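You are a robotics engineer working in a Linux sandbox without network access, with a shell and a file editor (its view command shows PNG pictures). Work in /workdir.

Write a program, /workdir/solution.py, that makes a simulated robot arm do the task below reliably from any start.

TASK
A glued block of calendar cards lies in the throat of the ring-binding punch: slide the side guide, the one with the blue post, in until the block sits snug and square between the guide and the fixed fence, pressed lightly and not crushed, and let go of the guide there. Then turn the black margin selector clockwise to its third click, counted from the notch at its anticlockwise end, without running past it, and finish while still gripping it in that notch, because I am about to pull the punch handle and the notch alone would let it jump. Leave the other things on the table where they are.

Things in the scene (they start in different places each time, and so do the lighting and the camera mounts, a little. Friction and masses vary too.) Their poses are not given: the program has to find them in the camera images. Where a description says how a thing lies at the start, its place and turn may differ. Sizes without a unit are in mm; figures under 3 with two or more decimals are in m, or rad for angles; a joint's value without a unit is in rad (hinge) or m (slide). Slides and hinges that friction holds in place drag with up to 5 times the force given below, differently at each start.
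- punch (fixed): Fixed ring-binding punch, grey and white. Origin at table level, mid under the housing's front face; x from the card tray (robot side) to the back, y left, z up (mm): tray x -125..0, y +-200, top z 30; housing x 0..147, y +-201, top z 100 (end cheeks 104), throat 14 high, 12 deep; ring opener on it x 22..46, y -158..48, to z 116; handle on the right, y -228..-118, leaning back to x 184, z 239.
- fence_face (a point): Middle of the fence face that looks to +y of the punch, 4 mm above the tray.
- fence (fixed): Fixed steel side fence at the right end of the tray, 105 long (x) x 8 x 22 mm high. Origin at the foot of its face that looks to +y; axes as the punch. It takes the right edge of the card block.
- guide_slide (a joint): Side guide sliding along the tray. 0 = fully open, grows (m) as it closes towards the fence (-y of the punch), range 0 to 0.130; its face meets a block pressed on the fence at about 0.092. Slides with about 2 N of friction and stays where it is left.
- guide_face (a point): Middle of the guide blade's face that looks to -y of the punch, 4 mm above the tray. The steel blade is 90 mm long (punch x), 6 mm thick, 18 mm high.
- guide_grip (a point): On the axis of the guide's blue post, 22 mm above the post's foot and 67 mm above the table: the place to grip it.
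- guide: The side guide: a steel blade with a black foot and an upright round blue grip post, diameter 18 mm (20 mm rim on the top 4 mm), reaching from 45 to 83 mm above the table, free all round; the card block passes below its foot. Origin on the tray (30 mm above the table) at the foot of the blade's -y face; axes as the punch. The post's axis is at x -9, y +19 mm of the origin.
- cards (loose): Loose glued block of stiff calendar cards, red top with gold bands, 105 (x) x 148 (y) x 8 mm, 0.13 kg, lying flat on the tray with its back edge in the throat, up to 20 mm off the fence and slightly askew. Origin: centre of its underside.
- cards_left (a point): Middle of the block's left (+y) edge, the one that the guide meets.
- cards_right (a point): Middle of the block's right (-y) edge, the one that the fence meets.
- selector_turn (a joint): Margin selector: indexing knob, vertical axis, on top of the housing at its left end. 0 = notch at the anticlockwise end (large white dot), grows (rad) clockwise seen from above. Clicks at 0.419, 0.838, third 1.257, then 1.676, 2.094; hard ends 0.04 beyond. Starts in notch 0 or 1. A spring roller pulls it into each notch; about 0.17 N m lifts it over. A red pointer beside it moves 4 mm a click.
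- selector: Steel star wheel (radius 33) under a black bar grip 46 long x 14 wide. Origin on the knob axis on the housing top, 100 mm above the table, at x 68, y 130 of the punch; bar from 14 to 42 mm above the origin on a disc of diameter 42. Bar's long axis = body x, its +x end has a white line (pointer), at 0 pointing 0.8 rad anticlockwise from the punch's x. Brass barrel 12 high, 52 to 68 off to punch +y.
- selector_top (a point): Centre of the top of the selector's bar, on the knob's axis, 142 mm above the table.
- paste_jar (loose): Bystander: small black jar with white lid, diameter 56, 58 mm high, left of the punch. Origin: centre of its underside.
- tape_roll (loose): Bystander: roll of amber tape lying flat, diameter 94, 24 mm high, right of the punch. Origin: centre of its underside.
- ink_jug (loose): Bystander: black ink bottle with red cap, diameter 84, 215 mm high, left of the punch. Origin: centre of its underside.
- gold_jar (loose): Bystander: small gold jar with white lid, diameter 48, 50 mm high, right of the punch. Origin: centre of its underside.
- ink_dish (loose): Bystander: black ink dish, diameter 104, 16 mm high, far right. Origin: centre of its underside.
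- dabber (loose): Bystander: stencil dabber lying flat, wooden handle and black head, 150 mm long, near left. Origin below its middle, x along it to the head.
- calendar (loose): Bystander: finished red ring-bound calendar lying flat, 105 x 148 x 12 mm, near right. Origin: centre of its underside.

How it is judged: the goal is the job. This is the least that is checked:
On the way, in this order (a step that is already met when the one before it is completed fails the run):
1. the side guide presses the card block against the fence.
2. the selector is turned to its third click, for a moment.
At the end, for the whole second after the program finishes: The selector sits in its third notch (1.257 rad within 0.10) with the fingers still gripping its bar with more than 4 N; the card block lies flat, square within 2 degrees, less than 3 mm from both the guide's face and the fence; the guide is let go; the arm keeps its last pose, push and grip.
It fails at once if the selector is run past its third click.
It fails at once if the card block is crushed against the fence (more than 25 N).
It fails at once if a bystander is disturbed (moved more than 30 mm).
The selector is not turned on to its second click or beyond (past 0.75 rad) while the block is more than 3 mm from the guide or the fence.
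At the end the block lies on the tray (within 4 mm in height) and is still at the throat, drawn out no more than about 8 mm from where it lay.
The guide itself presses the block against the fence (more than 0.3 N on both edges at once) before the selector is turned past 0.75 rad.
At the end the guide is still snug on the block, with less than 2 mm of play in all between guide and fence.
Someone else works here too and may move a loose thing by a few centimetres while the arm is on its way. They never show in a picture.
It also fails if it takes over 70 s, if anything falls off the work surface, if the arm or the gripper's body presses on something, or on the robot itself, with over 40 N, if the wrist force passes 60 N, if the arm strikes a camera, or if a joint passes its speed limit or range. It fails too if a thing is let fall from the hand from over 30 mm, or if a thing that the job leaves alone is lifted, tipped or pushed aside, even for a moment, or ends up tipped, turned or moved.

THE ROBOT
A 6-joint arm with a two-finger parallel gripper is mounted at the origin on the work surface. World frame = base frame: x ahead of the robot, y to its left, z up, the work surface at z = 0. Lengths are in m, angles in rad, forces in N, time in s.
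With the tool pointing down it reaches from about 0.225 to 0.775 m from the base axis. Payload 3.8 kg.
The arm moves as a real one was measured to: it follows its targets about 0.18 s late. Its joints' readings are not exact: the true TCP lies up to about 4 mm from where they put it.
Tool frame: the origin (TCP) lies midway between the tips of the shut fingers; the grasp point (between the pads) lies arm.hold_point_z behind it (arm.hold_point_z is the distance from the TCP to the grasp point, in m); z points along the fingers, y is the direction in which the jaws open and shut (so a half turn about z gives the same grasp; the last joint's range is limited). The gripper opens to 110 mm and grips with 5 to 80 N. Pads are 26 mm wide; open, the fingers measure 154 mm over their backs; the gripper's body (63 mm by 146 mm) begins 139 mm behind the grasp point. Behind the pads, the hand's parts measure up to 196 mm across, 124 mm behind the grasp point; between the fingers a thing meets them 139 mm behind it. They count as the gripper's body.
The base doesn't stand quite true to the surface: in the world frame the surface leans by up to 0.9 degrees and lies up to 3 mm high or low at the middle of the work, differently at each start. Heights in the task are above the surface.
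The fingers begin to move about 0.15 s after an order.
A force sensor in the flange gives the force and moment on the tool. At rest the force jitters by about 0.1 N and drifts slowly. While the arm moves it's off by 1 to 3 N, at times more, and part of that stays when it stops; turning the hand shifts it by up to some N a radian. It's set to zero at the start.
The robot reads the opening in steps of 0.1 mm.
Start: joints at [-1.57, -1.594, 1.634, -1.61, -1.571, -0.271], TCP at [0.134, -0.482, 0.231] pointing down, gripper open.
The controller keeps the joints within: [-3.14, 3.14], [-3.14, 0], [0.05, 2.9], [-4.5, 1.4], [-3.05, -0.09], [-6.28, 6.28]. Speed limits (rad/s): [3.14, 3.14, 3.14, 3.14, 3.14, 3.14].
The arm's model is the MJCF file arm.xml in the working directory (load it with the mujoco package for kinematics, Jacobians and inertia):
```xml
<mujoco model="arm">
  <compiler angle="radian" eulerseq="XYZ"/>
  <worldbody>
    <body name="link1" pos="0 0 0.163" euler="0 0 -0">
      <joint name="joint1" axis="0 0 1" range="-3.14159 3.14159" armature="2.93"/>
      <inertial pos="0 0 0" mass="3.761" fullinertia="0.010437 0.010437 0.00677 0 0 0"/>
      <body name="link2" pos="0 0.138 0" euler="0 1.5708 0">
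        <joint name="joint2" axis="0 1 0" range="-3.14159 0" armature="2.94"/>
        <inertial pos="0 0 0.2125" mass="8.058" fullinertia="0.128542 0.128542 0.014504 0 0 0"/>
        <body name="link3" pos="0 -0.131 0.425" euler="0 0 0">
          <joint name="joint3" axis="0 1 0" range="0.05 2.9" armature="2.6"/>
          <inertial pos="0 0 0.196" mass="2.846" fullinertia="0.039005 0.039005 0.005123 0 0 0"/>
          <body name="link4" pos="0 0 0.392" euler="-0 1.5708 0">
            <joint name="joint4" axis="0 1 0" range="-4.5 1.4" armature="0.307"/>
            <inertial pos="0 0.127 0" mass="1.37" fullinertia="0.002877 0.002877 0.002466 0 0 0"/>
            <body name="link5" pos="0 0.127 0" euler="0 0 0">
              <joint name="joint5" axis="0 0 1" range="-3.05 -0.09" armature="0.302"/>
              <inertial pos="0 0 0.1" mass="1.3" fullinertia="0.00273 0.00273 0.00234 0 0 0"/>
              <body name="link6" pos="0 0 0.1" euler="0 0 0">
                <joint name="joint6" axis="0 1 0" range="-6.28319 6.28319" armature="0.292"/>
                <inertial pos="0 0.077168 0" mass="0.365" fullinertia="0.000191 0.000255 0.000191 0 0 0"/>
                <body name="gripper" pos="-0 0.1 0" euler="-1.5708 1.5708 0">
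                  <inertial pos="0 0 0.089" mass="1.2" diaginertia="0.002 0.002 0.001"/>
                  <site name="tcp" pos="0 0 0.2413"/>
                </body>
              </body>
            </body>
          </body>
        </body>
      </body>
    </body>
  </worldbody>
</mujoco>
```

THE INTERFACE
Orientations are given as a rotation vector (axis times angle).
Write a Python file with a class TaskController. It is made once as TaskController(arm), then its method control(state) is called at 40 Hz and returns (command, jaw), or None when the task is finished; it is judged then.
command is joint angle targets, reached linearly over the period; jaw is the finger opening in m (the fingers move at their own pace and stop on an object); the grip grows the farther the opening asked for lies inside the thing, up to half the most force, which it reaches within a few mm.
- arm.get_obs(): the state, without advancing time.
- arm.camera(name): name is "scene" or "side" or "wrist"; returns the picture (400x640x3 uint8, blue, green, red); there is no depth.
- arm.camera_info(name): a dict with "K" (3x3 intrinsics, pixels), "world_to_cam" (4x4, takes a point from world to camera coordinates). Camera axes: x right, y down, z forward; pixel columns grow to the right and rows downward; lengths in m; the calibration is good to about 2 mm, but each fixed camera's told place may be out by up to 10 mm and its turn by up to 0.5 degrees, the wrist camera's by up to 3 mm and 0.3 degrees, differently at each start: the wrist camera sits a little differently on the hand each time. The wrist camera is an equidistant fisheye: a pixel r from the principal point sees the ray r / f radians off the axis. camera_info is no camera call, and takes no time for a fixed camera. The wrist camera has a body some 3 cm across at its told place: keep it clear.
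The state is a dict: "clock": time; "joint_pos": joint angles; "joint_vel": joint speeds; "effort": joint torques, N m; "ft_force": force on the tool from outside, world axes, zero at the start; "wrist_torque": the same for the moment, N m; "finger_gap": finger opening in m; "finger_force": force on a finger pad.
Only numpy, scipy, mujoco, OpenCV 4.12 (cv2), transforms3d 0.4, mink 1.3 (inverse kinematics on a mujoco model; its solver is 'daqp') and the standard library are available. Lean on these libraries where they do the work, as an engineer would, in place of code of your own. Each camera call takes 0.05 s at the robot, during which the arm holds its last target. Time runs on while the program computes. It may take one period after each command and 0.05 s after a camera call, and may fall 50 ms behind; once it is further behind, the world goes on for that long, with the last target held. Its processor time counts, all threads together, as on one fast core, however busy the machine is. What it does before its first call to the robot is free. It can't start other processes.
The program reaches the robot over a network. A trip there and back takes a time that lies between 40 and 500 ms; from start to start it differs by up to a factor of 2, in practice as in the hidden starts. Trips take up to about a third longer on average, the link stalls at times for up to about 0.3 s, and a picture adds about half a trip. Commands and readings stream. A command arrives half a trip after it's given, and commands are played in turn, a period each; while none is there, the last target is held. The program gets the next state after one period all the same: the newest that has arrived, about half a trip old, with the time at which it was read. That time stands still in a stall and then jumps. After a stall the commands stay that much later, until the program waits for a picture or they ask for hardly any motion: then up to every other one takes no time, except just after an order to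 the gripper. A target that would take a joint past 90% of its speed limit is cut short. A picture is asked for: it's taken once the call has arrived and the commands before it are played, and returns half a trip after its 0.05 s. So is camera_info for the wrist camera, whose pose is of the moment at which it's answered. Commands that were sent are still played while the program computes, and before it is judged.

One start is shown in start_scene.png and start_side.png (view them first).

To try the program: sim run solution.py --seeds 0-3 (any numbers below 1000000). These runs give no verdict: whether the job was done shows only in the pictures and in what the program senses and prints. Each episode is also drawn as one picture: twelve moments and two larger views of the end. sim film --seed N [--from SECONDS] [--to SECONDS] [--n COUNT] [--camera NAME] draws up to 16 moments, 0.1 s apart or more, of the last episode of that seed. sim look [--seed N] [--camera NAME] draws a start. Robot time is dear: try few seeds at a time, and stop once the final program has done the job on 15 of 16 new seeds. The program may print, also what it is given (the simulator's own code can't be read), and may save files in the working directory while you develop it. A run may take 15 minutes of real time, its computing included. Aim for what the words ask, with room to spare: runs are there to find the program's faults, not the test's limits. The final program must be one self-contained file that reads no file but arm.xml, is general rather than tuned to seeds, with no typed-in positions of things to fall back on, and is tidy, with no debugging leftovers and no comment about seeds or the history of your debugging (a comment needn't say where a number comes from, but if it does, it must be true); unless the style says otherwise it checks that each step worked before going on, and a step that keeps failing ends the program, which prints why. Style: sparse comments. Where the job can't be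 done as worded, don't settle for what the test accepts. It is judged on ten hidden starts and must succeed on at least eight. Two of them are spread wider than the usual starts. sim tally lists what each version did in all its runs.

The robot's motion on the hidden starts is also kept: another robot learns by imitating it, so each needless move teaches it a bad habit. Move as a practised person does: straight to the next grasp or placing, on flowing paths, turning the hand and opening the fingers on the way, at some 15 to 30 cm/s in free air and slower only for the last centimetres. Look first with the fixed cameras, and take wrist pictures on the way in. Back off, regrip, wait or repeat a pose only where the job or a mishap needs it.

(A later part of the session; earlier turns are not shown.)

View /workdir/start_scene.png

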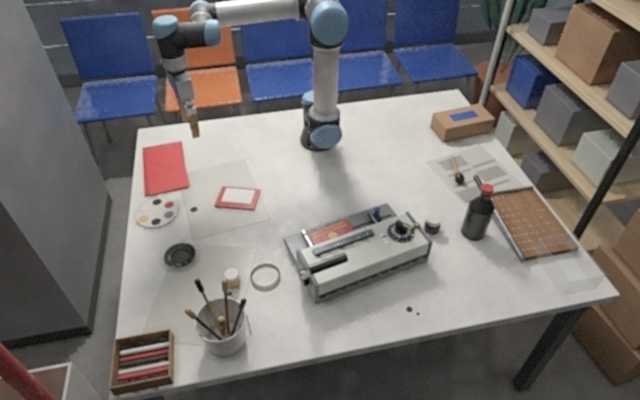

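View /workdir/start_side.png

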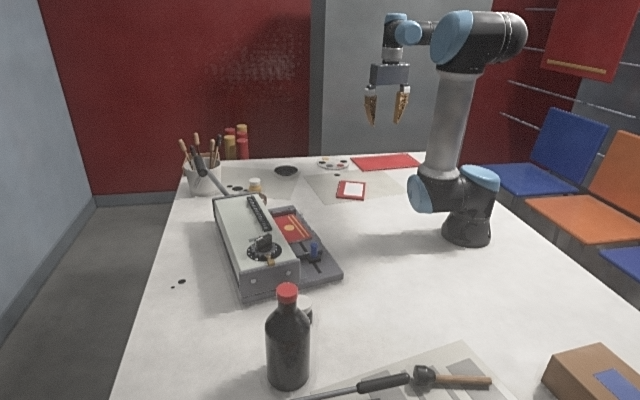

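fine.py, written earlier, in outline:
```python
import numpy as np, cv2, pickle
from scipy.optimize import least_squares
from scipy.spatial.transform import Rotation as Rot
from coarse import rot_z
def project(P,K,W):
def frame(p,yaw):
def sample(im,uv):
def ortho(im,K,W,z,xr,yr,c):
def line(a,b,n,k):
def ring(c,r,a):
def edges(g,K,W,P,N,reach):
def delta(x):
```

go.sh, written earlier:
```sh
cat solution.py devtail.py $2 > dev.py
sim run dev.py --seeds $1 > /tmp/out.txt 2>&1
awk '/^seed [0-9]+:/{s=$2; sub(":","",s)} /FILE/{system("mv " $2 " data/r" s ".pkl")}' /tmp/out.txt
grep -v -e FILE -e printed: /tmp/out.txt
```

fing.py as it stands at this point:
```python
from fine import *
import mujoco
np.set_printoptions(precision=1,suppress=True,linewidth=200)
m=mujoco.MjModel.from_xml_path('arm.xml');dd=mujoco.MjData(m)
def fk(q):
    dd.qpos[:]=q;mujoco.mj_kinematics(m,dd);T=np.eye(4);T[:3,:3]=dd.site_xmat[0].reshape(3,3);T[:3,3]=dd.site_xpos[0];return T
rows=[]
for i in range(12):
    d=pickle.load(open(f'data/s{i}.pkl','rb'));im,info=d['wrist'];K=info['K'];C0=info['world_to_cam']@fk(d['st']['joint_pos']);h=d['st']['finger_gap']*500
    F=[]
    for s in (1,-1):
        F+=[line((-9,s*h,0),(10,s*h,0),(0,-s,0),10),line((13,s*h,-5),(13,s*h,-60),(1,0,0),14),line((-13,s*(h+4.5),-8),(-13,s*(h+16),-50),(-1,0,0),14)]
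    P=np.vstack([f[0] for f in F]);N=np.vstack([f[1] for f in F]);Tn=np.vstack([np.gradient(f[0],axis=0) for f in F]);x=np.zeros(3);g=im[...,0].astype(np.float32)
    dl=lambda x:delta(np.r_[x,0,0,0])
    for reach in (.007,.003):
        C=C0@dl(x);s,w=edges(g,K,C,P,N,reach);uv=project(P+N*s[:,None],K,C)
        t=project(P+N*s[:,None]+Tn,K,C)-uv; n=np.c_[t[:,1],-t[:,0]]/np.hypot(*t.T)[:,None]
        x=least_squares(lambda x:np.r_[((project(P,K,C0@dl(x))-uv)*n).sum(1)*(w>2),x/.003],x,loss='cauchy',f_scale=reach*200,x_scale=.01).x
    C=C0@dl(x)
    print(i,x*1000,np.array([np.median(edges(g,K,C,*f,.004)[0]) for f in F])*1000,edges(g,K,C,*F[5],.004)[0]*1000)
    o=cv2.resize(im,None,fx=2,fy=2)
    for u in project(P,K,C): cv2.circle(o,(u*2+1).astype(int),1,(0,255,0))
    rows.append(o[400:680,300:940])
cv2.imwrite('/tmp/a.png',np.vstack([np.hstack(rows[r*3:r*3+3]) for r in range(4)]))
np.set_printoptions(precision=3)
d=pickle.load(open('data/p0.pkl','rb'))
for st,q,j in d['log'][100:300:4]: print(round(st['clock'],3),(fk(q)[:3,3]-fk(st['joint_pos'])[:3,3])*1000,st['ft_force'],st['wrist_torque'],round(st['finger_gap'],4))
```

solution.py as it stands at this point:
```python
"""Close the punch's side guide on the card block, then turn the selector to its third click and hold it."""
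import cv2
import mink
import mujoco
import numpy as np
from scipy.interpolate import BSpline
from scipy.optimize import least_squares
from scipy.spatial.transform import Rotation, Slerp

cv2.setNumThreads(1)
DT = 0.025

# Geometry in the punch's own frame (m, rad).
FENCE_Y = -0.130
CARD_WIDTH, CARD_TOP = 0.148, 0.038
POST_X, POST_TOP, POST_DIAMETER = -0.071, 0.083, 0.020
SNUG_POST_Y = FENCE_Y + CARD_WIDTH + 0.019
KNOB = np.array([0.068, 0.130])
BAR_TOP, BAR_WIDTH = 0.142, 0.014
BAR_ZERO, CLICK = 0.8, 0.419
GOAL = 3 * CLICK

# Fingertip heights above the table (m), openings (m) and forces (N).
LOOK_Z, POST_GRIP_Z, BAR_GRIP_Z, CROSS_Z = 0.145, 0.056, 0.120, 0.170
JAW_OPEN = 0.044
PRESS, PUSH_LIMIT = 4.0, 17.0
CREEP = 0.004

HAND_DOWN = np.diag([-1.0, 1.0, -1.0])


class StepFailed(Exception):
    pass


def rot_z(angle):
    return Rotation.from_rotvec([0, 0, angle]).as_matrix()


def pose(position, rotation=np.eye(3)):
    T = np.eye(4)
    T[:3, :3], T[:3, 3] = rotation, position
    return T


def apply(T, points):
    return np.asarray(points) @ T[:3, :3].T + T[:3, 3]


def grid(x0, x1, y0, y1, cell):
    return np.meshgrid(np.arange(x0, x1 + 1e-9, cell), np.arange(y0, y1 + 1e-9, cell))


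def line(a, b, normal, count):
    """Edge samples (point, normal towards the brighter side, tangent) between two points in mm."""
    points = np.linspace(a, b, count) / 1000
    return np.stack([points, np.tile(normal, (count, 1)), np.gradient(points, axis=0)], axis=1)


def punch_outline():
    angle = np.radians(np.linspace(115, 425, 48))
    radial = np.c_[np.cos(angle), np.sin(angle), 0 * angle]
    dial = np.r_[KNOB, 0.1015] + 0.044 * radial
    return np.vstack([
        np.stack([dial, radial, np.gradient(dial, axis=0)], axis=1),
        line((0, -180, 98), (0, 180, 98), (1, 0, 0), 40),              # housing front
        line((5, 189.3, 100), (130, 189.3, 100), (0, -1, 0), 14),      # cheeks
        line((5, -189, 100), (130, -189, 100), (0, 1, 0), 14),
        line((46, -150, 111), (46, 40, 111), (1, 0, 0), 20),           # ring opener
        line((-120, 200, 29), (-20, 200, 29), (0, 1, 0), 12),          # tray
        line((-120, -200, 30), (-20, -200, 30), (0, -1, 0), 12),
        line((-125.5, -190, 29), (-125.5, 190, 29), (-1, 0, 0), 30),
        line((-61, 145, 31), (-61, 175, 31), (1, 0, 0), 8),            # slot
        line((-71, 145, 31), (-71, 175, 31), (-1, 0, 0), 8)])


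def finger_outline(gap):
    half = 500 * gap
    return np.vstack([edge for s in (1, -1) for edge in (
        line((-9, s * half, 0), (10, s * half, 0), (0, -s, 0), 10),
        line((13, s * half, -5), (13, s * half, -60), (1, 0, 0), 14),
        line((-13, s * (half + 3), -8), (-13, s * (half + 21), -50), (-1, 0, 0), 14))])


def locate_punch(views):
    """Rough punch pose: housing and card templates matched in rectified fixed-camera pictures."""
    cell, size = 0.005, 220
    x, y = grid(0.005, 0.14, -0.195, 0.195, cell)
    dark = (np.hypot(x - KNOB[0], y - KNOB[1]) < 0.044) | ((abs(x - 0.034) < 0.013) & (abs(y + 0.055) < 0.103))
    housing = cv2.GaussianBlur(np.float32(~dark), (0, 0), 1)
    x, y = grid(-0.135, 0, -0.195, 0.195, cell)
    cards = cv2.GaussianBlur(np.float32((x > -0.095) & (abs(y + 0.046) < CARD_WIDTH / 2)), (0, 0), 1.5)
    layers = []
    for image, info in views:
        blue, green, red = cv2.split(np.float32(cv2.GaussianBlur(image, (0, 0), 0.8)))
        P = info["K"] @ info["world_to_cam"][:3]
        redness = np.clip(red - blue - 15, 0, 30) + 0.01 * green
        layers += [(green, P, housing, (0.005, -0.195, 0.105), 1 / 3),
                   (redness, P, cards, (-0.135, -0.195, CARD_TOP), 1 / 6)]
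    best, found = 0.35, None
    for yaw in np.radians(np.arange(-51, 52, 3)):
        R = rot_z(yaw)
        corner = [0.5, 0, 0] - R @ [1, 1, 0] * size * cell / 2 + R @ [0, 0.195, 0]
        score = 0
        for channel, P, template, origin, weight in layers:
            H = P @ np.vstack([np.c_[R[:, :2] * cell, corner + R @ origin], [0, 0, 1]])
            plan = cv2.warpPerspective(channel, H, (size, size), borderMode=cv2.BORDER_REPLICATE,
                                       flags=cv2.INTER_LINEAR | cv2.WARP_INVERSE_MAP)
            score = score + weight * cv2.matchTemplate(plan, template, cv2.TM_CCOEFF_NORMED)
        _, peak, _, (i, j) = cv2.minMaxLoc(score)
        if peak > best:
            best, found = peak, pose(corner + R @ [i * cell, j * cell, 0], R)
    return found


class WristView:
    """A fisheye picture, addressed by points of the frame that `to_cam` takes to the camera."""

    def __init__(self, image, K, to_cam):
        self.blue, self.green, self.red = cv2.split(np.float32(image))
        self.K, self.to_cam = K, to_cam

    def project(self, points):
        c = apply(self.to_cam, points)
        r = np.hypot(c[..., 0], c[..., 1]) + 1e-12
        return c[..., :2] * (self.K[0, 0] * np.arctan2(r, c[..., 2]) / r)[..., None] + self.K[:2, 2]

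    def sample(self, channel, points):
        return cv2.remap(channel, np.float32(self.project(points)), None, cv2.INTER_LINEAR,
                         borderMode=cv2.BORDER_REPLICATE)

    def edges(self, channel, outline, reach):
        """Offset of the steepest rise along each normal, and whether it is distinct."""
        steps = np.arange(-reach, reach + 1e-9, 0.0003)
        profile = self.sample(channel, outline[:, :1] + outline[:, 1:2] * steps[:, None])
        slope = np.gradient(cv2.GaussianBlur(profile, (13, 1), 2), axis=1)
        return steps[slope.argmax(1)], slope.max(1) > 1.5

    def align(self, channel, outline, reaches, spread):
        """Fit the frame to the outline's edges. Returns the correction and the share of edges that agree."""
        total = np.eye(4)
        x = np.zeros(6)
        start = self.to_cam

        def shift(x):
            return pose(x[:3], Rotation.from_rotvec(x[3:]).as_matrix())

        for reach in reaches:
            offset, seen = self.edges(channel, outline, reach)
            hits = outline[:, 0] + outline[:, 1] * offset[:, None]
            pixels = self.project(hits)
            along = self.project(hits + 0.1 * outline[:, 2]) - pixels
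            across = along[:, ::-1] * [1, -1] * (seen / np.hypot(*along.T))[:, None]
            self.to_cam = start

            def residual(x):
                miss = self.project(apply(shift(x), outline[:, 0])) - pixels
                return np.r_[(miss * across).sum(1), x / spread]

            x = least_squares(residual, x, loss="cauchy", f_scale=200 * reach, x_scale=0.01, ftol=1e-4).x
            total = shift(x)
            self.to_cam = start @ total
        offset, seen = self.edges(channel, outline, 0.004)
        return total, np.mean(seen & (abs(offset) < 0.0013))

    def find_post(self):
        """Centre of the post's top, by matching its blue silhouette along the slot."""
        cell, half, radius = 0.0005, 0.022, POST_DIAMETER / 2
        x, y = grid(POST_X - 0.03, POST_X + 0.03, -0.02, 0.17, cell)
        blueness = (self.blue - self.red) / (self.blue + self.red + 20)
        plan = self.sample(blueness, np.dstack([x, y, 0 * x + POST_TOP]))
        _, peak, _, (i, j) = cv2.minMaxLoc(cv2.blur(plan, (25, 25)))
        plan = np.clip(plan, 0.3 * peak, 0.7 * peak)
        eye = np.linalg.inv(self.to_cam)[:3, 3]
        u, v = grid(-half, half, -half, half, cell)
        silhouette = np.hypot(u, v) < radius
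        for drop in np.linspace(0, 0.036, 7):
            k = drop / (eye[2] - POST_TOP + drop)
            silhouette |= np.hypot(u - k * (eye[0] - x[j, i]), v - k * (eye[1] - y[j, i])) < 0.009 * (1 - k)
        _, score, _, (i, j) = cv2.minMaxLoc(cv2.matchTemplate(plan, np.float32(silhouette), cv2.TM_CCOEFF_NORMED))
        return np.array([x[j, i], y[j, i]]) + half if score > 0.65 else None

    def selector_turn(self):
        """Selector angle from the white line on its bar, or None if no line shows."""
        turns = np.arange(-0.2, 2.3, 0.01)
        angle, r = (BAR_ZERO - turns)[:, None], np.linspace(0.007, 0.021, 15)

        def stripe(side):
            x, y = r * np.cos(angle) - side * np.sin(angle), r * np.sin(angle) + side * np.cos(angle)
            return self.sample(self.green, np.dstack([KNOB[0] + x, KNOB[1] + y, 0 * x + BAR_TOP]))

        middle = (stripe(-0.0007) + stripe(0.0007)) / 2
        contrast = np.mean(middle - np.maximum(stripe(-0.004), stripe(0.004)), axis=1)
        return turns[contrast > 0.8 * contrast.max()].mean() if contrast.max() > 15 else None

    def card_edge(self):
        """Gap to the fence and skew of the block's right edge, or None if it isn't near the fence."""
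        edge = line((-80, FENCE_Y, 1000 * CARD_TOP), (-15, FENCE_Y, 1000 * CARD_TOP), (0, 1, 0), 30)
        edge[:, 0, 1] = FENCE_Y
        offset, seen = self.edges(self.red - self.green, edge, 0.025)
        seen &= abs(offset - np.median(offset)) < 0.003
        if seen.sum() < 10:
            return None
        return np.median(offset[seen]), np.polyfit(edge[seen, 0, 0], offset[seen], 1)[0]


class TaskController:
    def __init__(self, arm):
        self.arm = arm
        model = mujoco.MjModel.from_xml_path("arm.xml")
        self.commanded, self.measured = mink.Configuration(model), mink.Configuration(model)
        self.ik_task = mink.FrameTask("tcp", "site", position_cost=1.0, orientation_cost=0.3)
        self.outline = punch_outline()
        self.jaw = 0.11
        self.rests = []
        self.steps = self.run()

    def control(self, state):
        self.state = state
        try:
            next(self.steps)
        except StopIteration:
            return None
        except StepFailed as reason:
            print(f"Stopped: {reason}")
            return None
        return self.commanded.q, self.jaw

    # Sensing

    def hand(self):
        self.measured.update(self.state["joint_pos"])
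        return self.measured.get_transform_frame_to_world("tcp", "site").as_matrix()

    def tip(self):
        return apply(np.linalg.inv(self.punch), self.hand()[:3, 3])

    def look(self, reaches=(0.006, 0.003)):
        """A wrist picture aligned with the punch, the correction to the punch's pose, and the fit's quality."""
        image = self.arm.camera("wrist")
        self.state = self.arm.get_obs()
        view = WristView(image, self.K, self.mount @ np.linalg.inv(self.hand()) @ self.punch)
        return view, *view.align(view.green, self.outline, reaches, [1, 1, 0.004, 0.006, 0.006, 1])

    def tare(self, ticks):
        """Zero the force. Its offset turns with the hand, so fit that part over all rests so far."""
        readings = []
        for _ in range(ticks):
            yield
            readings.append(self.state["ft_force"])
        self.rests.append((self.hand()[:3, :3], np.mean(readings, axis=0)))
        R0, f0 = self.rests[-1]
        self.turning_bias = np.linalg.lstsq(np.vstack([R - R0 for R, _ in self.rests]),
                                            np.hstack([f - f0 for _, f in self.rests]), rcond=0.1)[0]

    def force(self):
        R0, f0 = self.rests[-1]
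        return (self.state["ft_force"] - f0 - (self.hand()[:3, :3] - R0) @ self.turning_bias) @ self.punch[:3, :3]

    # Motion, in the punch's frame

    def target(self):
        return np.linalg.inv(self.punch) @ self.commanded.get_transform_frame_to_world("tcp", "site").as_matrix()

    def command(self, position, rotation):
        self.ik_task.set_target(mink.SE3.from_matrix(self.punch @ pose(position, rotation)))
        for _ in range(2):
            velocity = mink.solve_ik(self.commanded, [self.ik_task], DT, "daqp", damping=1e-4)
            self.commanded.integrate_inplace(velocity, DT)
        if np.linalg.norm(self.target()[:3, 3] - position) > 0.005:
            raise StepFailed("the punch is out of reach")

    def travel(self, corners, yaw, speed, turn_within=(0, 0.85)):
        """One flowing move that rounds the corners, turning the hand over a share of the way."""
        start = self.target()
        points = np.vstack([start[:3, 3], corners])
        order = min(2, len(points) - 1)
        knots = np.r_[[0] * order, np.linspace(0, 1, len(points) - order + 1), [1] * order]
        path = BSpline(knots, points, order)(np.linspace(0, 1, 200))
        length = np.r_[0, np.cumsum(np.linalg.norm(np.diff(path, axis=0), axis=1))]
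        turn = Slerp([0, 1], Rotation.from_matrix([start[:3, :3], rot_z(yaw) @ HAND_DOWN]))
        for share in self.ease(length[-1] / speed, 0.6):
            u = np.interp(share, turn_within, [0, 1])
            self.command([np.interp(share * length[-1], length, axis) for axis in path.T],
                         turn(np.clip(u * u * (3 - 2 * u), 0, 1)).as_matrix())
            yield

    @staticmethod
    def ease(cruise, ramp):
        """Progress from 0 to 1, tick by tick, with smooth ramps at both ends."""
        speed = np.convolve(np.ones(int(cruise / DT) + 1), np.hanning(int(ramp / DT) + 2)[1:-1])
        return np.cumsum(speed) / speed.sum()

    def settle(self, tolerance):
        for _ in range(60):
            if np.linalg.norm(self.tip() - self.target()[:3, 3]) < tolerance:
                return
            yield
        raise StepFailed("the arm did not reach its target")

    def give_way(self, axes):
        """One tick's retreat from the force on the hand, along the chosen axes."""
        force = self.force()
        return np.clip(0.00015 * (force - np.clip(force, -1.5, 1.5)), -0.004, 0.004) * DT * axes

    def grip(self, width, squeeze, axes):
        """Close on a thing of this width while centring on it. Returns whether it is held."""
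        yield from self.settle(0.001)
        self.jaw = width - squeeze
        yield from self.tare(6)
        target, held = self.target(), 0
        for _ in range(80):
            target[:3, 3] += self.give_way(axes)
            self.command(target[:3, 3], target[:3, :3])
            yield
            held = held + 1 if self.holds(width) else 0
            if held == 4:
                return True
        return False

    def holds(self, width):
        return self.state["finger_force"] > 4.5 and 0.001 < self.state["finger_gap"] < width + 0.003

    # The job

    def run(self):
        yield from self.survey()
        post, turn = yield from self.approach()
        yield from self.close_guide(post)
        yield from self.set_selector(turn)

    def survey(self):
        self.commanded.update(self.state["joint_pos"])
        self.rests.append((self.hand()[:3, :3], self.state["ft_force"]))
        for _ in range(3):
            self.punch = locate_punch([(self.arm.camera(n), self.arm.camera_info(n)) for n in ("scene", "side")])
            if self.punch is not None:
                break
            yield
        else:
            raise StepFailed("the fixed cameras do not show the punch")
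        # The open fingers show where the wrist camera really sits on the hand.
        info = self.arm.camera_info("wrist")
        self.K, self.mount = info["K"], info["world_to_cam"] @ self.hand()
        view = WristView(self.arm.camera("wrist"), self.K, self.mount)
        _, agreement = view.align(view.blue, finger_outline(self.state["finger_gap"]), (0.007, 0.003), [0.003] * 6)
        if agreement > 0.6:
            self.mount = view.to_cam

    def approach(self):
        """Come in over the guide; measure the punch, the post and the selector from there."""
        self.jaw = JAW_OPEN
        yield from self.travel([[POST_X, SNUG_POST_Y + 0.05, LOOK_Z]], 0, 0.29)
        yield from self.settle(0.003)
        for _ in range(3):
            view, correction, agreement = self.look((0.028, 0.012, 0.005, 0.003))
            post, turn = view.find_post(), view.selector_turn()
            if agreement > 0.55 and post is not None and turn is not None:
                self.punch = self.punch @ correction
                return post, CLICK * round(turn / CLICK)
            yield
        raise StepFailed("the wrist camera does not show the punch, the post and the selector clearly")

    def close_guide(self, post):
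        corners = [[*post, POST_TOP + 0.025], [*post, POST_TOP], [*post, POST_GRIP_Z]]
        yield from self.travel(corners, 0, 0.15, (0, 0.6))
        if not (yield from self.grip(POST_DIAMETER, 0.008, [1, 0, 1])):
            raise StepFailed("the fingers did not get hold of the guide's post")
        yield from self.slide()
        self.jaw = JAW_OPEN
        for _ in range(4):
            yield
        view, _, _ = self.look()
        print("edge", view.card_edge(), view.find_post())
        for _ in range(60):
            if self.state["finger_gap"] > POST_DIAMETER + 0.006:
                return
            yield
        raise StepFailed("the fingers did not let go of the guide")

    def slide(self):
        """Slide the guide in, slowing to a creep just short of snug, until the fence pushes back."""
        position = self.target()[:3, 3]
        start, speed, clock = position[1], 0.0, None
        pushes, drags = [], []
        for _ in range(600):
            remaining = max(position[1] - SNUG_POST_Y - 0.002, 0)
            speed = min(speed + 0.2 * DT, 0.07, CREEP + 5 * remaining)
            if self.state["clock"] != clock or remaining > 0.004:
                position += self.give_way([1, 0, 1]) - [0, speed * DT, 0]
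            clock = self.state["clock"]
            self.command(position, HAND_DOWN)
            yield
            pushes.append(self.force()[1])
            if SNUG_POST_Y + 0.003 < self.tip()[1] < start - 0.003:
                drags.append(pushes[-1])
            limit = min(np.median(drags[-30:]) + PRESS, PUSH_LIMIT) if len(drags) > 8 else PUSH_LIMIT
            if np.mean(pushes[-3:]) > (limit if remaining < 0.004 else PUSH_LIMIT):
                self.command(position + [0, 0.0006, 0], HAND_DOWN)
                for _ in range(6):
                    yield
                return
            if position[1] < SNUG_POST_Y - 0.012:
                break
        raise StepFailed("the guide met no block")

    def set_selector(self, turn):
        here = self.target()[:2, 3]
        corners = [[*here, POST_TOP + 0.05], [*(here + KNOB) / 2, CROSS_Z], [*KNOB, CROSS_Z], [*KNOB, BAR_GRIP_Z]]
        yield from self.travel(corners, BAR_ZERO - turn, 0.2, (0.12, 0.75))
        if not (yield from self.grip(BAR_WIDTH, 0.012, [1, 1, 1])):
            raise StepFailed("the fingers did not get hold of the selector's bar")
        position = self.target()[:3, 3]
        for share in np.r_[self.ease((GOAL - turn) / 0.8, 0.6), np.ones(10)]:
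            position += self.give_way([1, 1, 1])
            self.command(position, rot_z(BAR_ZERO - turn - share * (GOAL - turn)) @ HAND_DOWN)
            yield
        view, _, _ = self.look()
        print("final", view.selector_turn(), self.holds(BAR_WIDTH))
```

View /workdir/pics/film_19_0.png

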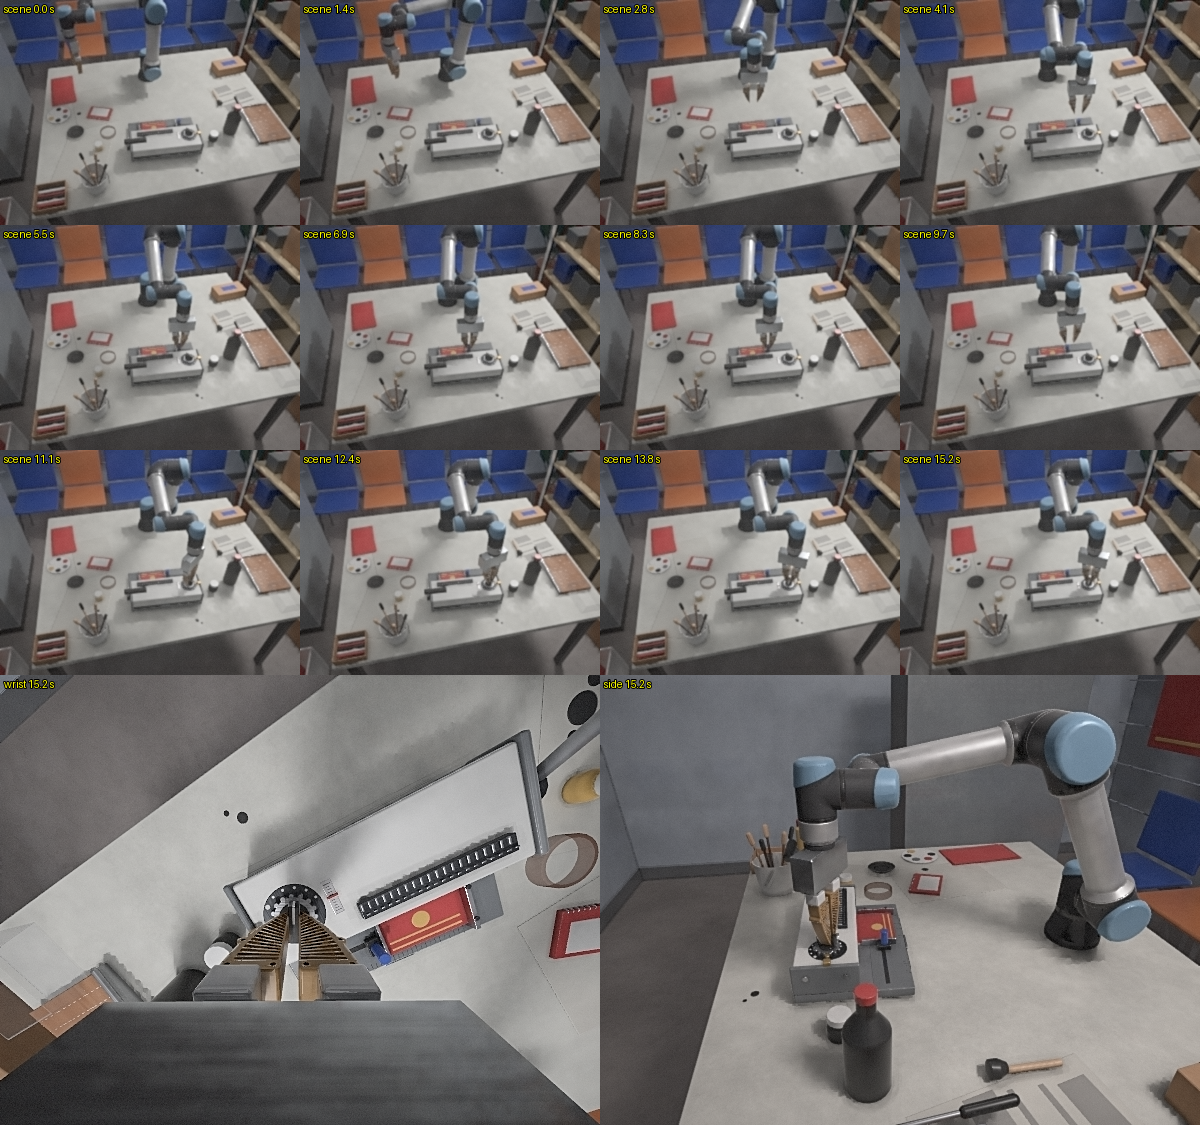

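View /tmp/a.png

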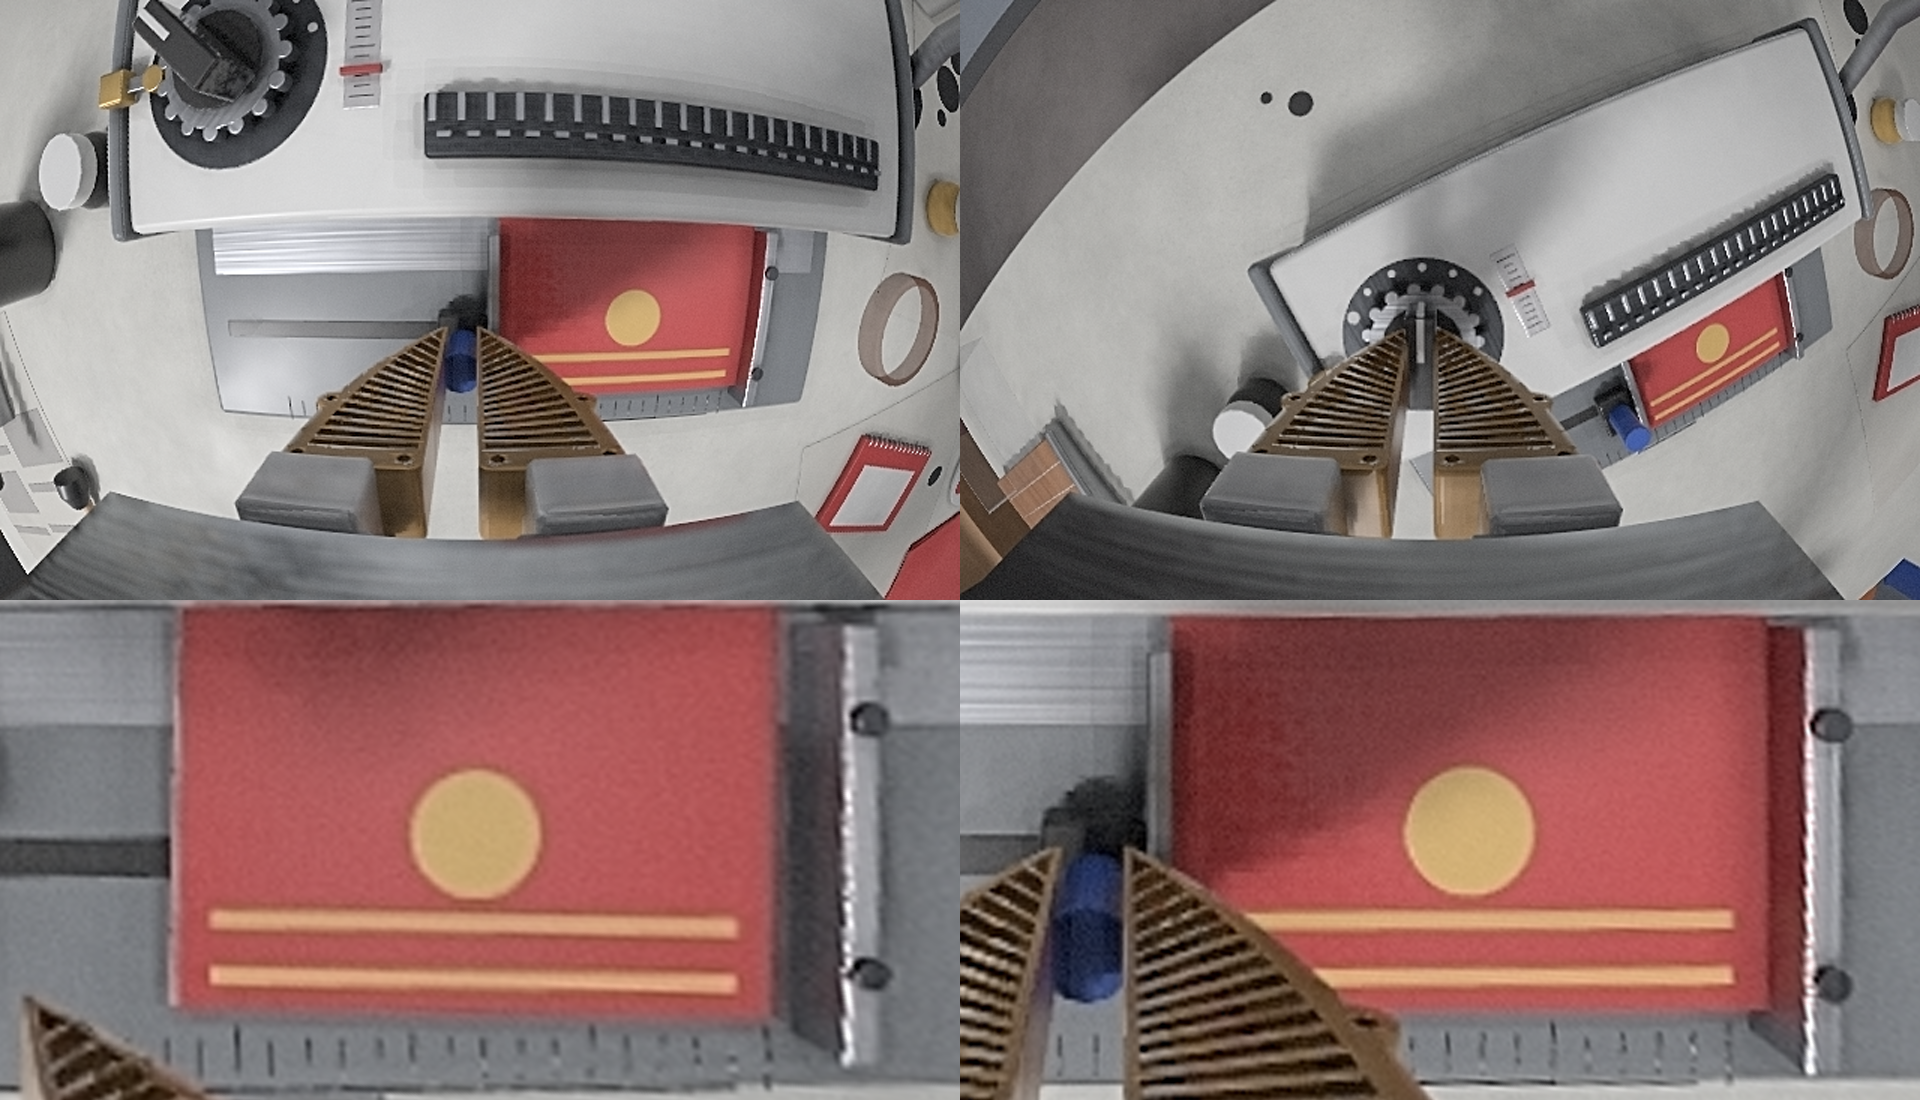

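```bash
cd /workdir; python - <<'E'
s=open('solution.py').read()
def cut(a,b,new):
    global s
    i=s.index(a); j=s.index(b,i) if b else len(s); s=s[:i]+new+s[j:]
def rep(a,b):
    global s
    assert a in s,a; s=s.replace(a,b)
cut('    def card_edge','\n\nclass TaskController','''    def find_cards(self):
        """The block's gap to the fence and its skew, from its gold disc and band; None if they don't show."""
        cell, half = 0.0005, 0.019
        x, y = grid(-0.11, -0.01, -0.10, 0.03, cell)
        u, v = grid(-half, half, -half, half, cell)
        plan = self.sample(self.green - self.blue, np.dstack([x, y, 0 * x + CARD_TOP]))
        match = cv2.matchTemplate(plan, np.float32(np.hypot(u, v) < 0.016), cv2.TM_CCOEFF_NORMED)
        _, score, _, (i, j) = cv2.minMaxLoc(match)
        centre = np.array([x[j, i] + half, y[j, i] + half, CARD_TOP])
        band = line((-19, -35, 0), (-19, 35, 0), (-1, 0, 0), 36)
        band[:, 0] += centre
        offset, seen = self.edges(self.green, band, 0.007)
        if score < 0.6 or seen.sum() < 20:
            return None
        return centre[1] - CARD_WIDTH / 2 - FENCE_Y, np.polyfit(band[seen, 0, 1], offset[seen], 1)[0]
''')
rep('FENCE_Y = -0.130','FENCE_Y = -0.132'); rep('= -0.071,','= -0.069,')
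rep('0.00015 * (force - np.clip(force, -1.5, 1.5))','0.00025 * (force - np.clip(force, -1.5, 1.5))')
rep('PRESS, PUSH_LIMIT = 4.0, 17.0\nCREEP = 0.004','PRESS, PUSH_LIMIT = 4.0, 18.0\n\nSLIDE_SPEED, CREEP = 0.07, 0.004  # m/s')
rep('''        total = np.eye(4)
''','')
rep('''            total = shift(x)
            self.to_cam = start @ total
''','''            self.to_cam = start @ shift(x)
''')
rep('return total, np','return shift(x), np')
cut('    def grip(self','    # The job','''    def grip(self, width, axes):
        """Close on a thing of this width while centring on it. Returns whether it is held."""
        yield from self.settle(0.0015)
        self.jaw = width - 0.010
        yield from self.tare(6)
        target, held = self.target(), 0
        for _ in range(80):
            target[:3, 3] += self.give_way(axes)
            self.command(target[:3, 3], target[:3, :3])
            yield
            held = held + 1 if self.holds(width) else 0
            if held == 3:
                return True
        return False

    def holds(self, width):
        return self.state["finger_force"] > 10 and -0.008 < self.state["finger_gap"] - width < 0.001

    def release(self):
        self.jaw = JAW_OPEN
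        for _ in range(80):
            yield
            if self.state["finger_gap"] > POST_DIAMETER + 0.003:
                return
        raise StepFailed("the fingers did not open")

    def back_off(self, height, yaw):
        yield from self.release()
        yield from self.travel([[*self.target()[:2, 3], height]], yaw, 0.15)
        yield from self.settle(0.003)

''')
cut('    def run(self)','    def survey','''    def run(self):
        yield from self.survey()
        turn, skew = yield from self.take_post()
        yield from self.close_guide(skew)
        turn = yield from self.take_bar(turn)
        yield from self.turn_selector(turn)

''')
cut('    def approach',None,'''    def measure(self):
        """From above the guide: refine the punch's pose, and find the post, the notch and the block's skew."""
        for _ in range(3):
            view, correction, agreement = self.look((0.028, 0.018, 0.008, 0.003))
            post, turn, cards = view.find_post(), view.selector_turn(), view.find_cards()
            if agreement > 0.55 and post is not None and turn is not None:
                self.punch = self.punch @ correction
                return post, CLICK * round(turn / CLICK), abs(cards[1]) if cards else 0.1
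            yield
        raise StepFailed("the wrist camera does not show the punch, the post and the selector clearly")

    def take_post(self):
        self.jaw = JAW_OPEN
        yield from self.travel([[POST_X, SNUG_POST_Y + 0.05, LOOK_Z]], 0, 0.29)
        yield from self.settle(0.003)
        for _ in range(3):
            post, turn, skew = yield from self.measure()
            corners = [[*post, POST_TOP + 0.03], [*post, POST_TOP], [*post, POST_GRIP_Z]]
            yield from self.travel(corners, 0, 0.15, (0, 0.6))
            if (yield from self.grip(POST_DIAMETER, [1, 0, 1])):
                return turn, skew
            yield from self.back_off(LOOK_Z, 0)
        raise StepFailed("the fingers did not get hold of the guide's post")

    def close_guide(self, skew):
        drags = []
        for attempt in range(3):
            pressed = yield from self.slide(SNUG_POST_Y + 0.001 + 0.05 * skew, PRESS + 2 * attempt, drags)
            cards = self.look()[0].find_cards()
            square = cards is not None and abs(cards[0]) < 0.0025 and abs(cards[1]) < 0.025
            if pressed and square and abs(self.tip()[1] - SNUG_POST_Y) < 0.005:
                yield from self.release()
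                return
        yield from self.release()
        raise StepFailed("the block does not sit snug and square between guide and fence")

    def slide(self, creep_from, press, drags):
        """Slide the guide in, slowing to a creep, until it pushes `press` harder than its own drag.
        Returns whether that push lasts once the hand has stopped."""
        position = self.target()[:3, 3]
        start, speed, clock = position[1], 0.0, None
        pushes, limit = [0.0], PUSH_LIMIT
        while np.mean(pushes[-3:]) < limit:
            if position[1] < SNUG_POST_Y - 0.012 or not self.holds(POST_DIAMETER):
                raise StepFailed("the guide met no block, or its post slipped out of the fingers")
            remaining = max(position[1] - creep_from, 0)
            speed = min(speed + 0.2 * DT, SLIDE_SPEED, CREEP + 5 * remaining)
            near = remaining < 0.004
            # Near the fence, never advance on a stale reading.
            if self.state["clock"] != clock or not near:
                position += self.give_way([1, 0, 1]) - [0, speed * DT, 0]
            clock = self.state["clock"]
            self.command(position, HAND_DOWN)
            yield
            if self.state["clock"] != clock:
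                pushes.append(self.force()[1])
                if self.tip()[1] < start - 0.003:
                    drags.append(pushes[-1])
            if near and len(drags) > 15:
                limit = min(np.median(drags[-40:]) + press, PUSH_LIMIT)
        self.command(position + [0, 0.0005, 0], HAND_DOWN)
        for _ in range(6):
            yield
            pushes.append(self.force()[1])
        return np.mean(pushes[-3:]) > limit - 1

    def take_bar(self, turn):
        here = self.target()[:2, 3]
        corners = [[*here, POST_TOP + 0.05], [*(here + KNOB) / 2, CROSS_Z], [*KNOB, CROSS_Z], [*KNOB, BAR_GRIP_Z]]
        share = (0.12, 0.75)
        for _ in range(3):
            yield from self.travel(corners, BAR_ZERO - turn, 0.2, share)
            if (yield from self.grip(BAR_WIDTH, [1, 1, 1])):
                return turn
            yield from self.back_off(CROSS_Z, BAR_ZERO - turn)
            view, correction, agreement = self.look((0.012, 0.006, 0.003))
            seen = view.selector_turn()
            if agreement > 0.35 and seen is not None:
                self.punch, turn = self.punch @ correction, CLICK * round(seen / CLICK)
            corners, share = [[*KNOB, BAR_TOP + 0.015], [*KNOB, BAR_GRIP_Z]], (0, 0.6)
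        raise StepFailed("the fingers did not get hold of the selector's bar")

    def turn_selector(self, turn):
        position = self.target()[:3, 3]
        for share in np.r_[self.ease(abs(GOAL - turn) / 0.8, 0.6), np.ones(10)]:
            if not self.holds(BAR_WIDTH):
                raise StepFailed("the selector's bar slipped in the fingers")
            position += self.give_way([1, 1, 1])
            self.command(position, rot_z(BAR_ZERO - turn - share * (GOAL - turn)) @ HAND_DOWN)
            yield
        for _ in range(3):
            seen = self.look()[0].selector_turn()
            if seen is not None and abs(seen - GOAL) < 0.08 and self.holds(BAR_WIDTH):
                print(f"Done: block snug, guide let go, selector held at {seen:.2f} rad.")
                return
            yield
        raise StepFailed(f"the wrist camera does not confirm the third click (reading: {seen})")
''')
open('solution.py','w').write(s)
E
cat > summ.py <<'E'
import pickle,sys,numpy as np,cv2
from solution import *
from fine import ortho
np.set_printoptions(precision=1,suppress=True,linewidth=200,floatmode='fixed')
T=[]
for i in range(int(sys.argv[1]),int(sys.argv[2])+1):
    d=pickle.load(open(f'data/r{i}.pkl','rb'));L=d['log'];V=d['views']
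    W=[WristView(v['im'],v['K'],v['C']) for v in V]
    S=[l for l in L if 'close_guide' in l['ph']];U=[l for l in L if 'turn_sel' in l['ph']]
    if not S or not U: print(i,'incomplete');continue
    fy=np.array([l['f'][1] for l in S]);k=fy.argmax()
    c=lambda w:(lambda r:None if r is None else np.array([r[0]*1000,np.degrees(r[1])]))(w.find_cards())
    p=lambda w:(lambda r:None if r is None else r*1000)(w.find_post())
    print(i,'post',p(W[0]),p(W[-1]),'cards',c(W[0]),c(W[-2]),'drag %.1f peak %.1f at %.1f lat %.1f t %.1f'%(np.median(fy),fy[k],S[k]['tip'][1]*1000,max(abs(l['f'][0]) for l in S),len(S)/40),'turn %.2f>%.2f F %.1f'%(W[0].selector_turn(),W[-1].selector_turn() or -9,max(np.linalg.norm(l['f']) for l in U)),U[-1]['tip']*1000)
    t=np.hstack([ortho(V[-2]['im'],V[-2]['K'],V[-2]['C'],.038,(-.12,.0),(-.16,.06),.0005)[:240,:440],ortho(V[-1]['im'],V[-1]['K'],V[-1]['C'],.1,(.01,.13),(.06,.18),.0005)[:240,:240]]);cv2.putText(t,str(i),(5,20),0,.7,(0,255,0),2);T.append(t)
while len(T)%3:T.append(T[0]*0)
cv2.imwrite('/tmp/a.png',np.vstack([np.hstack(T[r:r+3]) for r in range(0,len(T),3)]))
E
sh go.sh 1-6; python summ.py 1 6
```

View /tmp/a.png

```text
seed 1: ran (14.67 s, 0.12 s of it while the program computed)
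  peaks (forces smoothed over 0.04 s; joint_speed as a share of its limit): {'wrist_N': 17.32, 'joint_speed': 0.25}
    look t3.74 agree 0.88 knobshift [-3.2 -2.8 -4.6] [2. 9. 8.]
    look t8.55 agree 0.84 knobshift [-0.2 -0.9  0.7] [-1. -2.  1.]
    look t13.33 agree 0.61 knobshift [-2.   2.6  0.1] [ 1. -4.  1.]
    Done: block snug, guide let go, selector held at 1.24 rad.
seed 2: ran (13.52 s, 0.12 s of it while the program computed)
  peaks (forces smoothed over 0.04 s; joint_speed as a share of its limit): {'wrist_N': 11.16, 'joint_speed': 0.25}
    look t3.47 agree 0.93 knobshift [ -4.7 -12.5  -2. ] [ 5. -5.  3.]
    look t7.54 agree 0.85 knobshift [-0.7 -0.4  0.5] [-1. -5.  1.]
    look t12.21 agree 0.60 knobshift [-1.9  2.1 -0.1] [ 1. -1.  2.]
    Done: block snug, guide let go, selector held at 1.27 rad.
seed 3: ran (13.82 s, 0.12 s of it while the program computed)
  peaks (forces smoothed over 0.04 s; joint_speed as a share of its limit): {'wrist_N': 14.1, 'joint_speed': 0.25}
    look t3.55 agree 0.93 knobshift [ 5.6  6.4 -0.5] [  3. -18. -28.]
    look t7.76 agree 0.85 knobshift [-0.6 -0.6  0.6] [-1. -2.  1.]
    look t12.49 agree 0.62 knobshift [-2.1  2.2 -0.3] [1. 0. 3.]
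    Done: block snug, guide let go, selector held at 1.26 rad.
seed 4: ran (14.24 s, 0.12 s of it while the program computed)
  peaks (forces smoothed over 0.04 s; joint_speed as a share of its limit): {'wrist_N': 15.62, 'joint_speed': 0.25}
    look t3.89 agree 0.86 knobshift [ 7.3 -4.  -1.7] [ -1.   2. -37.]
    look t8.26 agree 0.81 knobshift [-0.2 -1.2  0.4] [-1. -1.  0.]
    look t12.93 agree 0.58 knobshift [-1.4  1.7 -0.5] [0. 2. 2.]
    Done: block snug, guide let go, selector held at 1.26 rad.
seed 5: ran (14.37 s, 0.12 s of it while the program computed)
  peaks (forces smoothed over 0.04 s; joint_speed as a share of its limit): {'wrist_N': 13.4, 'joint_speed': 0.25}
    look t3.30 agree 0.94 knobshift [ 4.8 -1.1 -2.4] [ 14.  -3. -18.]
    look t8.38 agree 0.83 knobshift [-0.2 -0.5  0.1] [-3. -0. -1.]
    look t13.05 agree 0.64 knobshift [-1.6  2.  -0.7] [ 0. -0.  1.]
    Done: block snug, guide let go, selector held at 1.25 rad.
seed 6: ran (14.72 s, 0.12 s of it while the program computed)
  peaks (forces smoothed over 0.04 s; joint_speed as a share of its limit): {'wrist_N': 13.38, 'joint_speed': 0.34}
    look t3.88 agree 0.88 knobshift [-1.4 -0.3 -2.2] [4. 3. 3.]
    look t8.09 agree 0.79 knobshift [-0.2 -0.7  0.5] [-1.  0.  0.]
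    look t13.39 agree 0.63 knobshift [-1.6  2.2 -0.3] [ 0.  0. -1.]
    Done: block snug, guide let go, selector held at 1.25 rad.
seed 1 drawn, picture: /workdir/pics/film_25_1.png
seed 2 drawn, picture: /workdir/pics/film_25_2.png
seed 3 drawn, picture: /workdir/pics/film_25_3.png
seed 4 drawn, picture: /workdir/pics/film_25_4.png
seed 5 drawn, picture: /workdir/pics/film_25_5.png
seed 6 drawn, picture: /workdir/pics/film_25_6.png
6 run
1 post [-69.5 112.5] [-70.5  37.0] cards [ 6.0 -1.7] [ 0.5 -0.2] drag 9.1 peak 16.8 at 35.5 lat 7.1 t 3.1 turn 0.39>1.24 F 11.2 [ 67.3 132.2 119.9]
2 post [-69.5  99.0] [-70.0  37.0] cards [10.5 -0.9] [1.0 0.1] drag 3.9 peak 11.4 at 35.8 lat 5.7 t 2.5 turn 0.41>1.27 F 7.4 [ 67.6 131.2 120.0]
3 post [-69.5  91.0] [-70.0  37.0] cards [6.5 0.4] [0.5 0.3] drag 7.1 peak 13.8 at 35.4 lat 5.6 t 2.6 turn 0.39>1.26 F 8.2 [ 67.5 131.2 119.9]
4 post [-70.0  97.5] [-69.5  37.5] cards [13.0  0.0] [ 0.5 -0.0] drag 8.9 peak 16.2 at 35.1 lat 4.8 t 2.6 turn 0.40>1.26 F 4.6 [ 67.7 131.2 120.0]
5 post [-68.5 122.0] [-70.0  36.5] cards [16.5 -3.0] [0.5 0.2] drag 5.9 peak 13.3 at 35.6 lat 6.1 t 3.3 turn 0.40>1.25 F 7.5 [ 67.6 131.4 120.0]
6 post [-69.0  92.5] [-66.0  37.0] cards [7.5 1.3] [ 0.5 -0.3] drag 5.9 peak 13.5 at 35.7 lat 5.0 t 2.6 turn 0.01>1.25 F 7.1 [ 67.0 131.9 119.9]
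```

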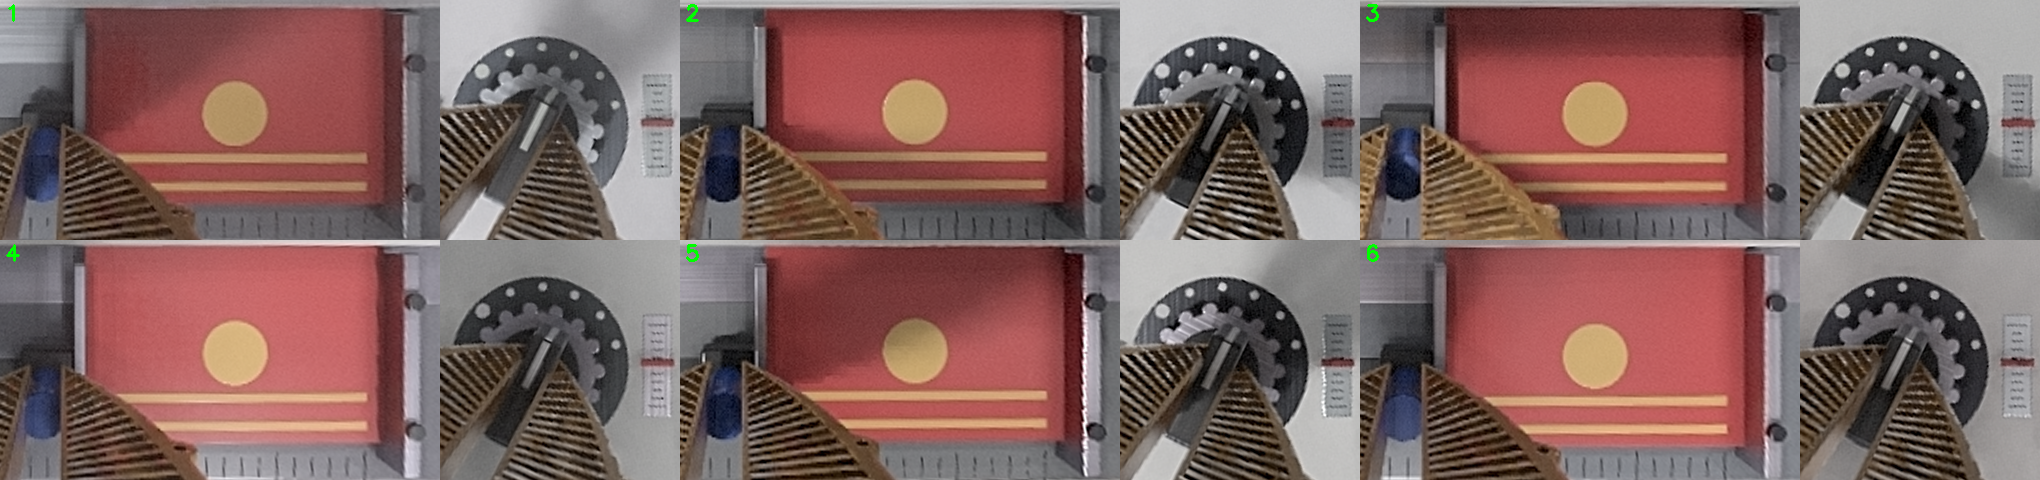

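```bash
cd /workdir; cat > inject.py <<'E'

_B2=TaskController
class TaskController(_B2):
    n=0
    def grip(s,w,a):
        s.n+=1
        ok=yield from super().grip(w,a)
        return ok and s.n%2==0
    def blade(s,tag):
        v=_Base.look(s)[0]
        x,y=grid(-.04,-.02,.008,.03,.0005)
        print(tag,v.find_post(),v.find_cards(),v.sample(v.green,np.dstack([x,y,0*x+.048])).mean(1).astype(int).tolist())
    def release(s):
        if s.n==2: s.blade('held')
        yield from super().release()
        if s.n==2:
            for _ in range(30): yield
            s.blade('free')
E
cp data/r1.pkl /tmp/r1.pkl; cp data/r2.pkl /tmp/r2.pkl; sh go.sh 1-2 inject.py; cp /tmp/r[12].pkl data/
cat > basin.py <<'E'
import pickle,sys,time
from solution import *
rng=np.random.default_rng(0);O=punch_outline()
for mag,yaw in ((.015,3),(.025,4),(.035,5)):
  ok=bad=rej=0
  for i in map(int,sys.argv[1:]):
    v=pickle.load(open(f'data/r{i}.pkl','rb'))['views'][0]
    for k in range(12):
        a=rng.uniform(0,6.3);D=pose([mag*np.cos(a),mag*np.sin(a),rng.uniform(-.005,.005)],rot_z(np.radians(rng.uniform(-yaw,yaw))))
        w=WristView(v['im'],v['K'],v['C']@D);c,g=w.align(w.green,O,(0.028,0.018,0.008,0.003),[1,1,.004,.006,.006,1])
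        e=np.linalg.norm(apply(D@c,np.r_[KNOB,.12])-np.r_[KNOB,.12])
        if g<=.55: rej+=1
        elif e<.002: ok+=1
        else: bad+=1;print(' bad',round(e*1000,1),round(g,2))
  print(mag,yaw,ok,rej,bad)
E
python basin.py 0 1 2 3 4 5 6
```

```text
seed 1: ran (21.86 s, 0.12 s of it while the program computed)
  peaks (forces smoothed over 0.04 s; joint_speed as a share of its limit): {'wrist_N': 17.52, 'joint_speed': 0.25}
    look t3.74 agree 0.88 knobshift [-3.2 -2.8 -4.6] [2. 9. 8.]
    look t7.21 agree 0.90 knobshift [-1.1 -0.7  0.9] [ 1. -2.  0.]
    look t11.69 agree 0.84 knobshift [ 1.  -0.1 -0.2] [-3. -1.  1.]
    held [-0.0695  0.0365] (np.float64(0.0005000000000000282), np.float64(0.005868725868725869)) [53, 53, 53, 54, 55, 56, 56, 57, 56, 54, 52, 54, 52, 48, 45, 45, 46, 47, 53, 65, 89, 103, 109, 110, 111, 112, 111, 112, 113, 106, 95, 81, 68, 64, 67, 67, 68, 69, 76, 82, 88, 92, 97, 103, 106]
    free [-0.0695  0.0365] (np.float64(0.0005000000000000282), np.float64(0.0043822393822393795)) [58, 58, 58, 57, 58, 60, 60, 58, 56, 55, 54, 51, 47, 46, 46, 47, 47, 48, 50, 60, 75, 95, 102, 105, 104, 105, 105, 105, 106, 102, 85, 67, 55, 52, 53, 56, 57, 59, 61, 68, 71, 73, 76, 78, 78]
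    look t17.12 agree 0.53 knobshift [-0.6  2.1 -0.4] [-0.  2.  6.]
    look t20.52 agree 0.59 knobshift [-0.3  1.2 -0.5] [-0. -4. -6.]
    Done: block snug, guide let go, selector held at 1.25 rad.
seed 2: ran (20.72 s, 0.12 s of it while the program computed)
  peaks (forces smoothed over 0.04 s; joint_speed as a share of its limit): {'wrist_N': 11.61, 'joint_speed': 0.25}
    look t3.47 agree 0.93 knobshift [ -4.7 -12.5  -2. ] [ 5. -5.  3.]
    look t6.71 agree 0.95 knobshift [-0.7 -0.7  1.1] [ 1. -1. -1.]
    look t10.85 agree 0.84 knobshift [-0.   0.3 -0.5] [-1. -3.  2.]
    held [-0.069  0.037] (np.float64(0.0010000000000000286), np.float64(0.004942084942084958)) [77, 75, 68, 59, 48, 39, 38, 39, 39, 39, 37, 32, 27, 24, 26, 25, 23, 18, 27, 50, 99, 126, 141, 138, 135, 133, 133, 137, 141, 139, 131, 118, 100, 94, 93, 94, 94, 95, 99, 103, 107, 106, 108, 111, 110]
    free [-0.069  0.036] (np.float64(0.0005000000000000282), np.float64(0.002162162162162161)) [75, 75, 72, 66, 47, 37, 38, 36, 35, 34, 33, 30, 20, 20, 20, 19, 18, 19, 27, 54, 90, 137, 142, 138, 135, 134, 135, 139, 146, 143, 116, 103, 95, 93, 93, 95, 95, 93, 94, 102, 105, 106, 107, 109, 110]
    look t15.88 agree 0.50 knobshift [-1.1  1.2 -0. ] [ 1. -1. 12.]
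    look t19.39 agree 0.60 knobshift [-0.2  1.5 -1. ] [-0.  0. -9.]
    Done: block snug, guide let go, selector held at 1.25 rad.
seed 1 drawn, picture: /workdir/pics/film_27_1.png
seed 2 drawn, picture: /workdir/pics/film_27_2.png
2 run
0.015 3 84 0 0
0.025 4 82 2 0
 bad 4.1 0.59
 bad 4.4 0.55
0.035 5 25 57 2
```

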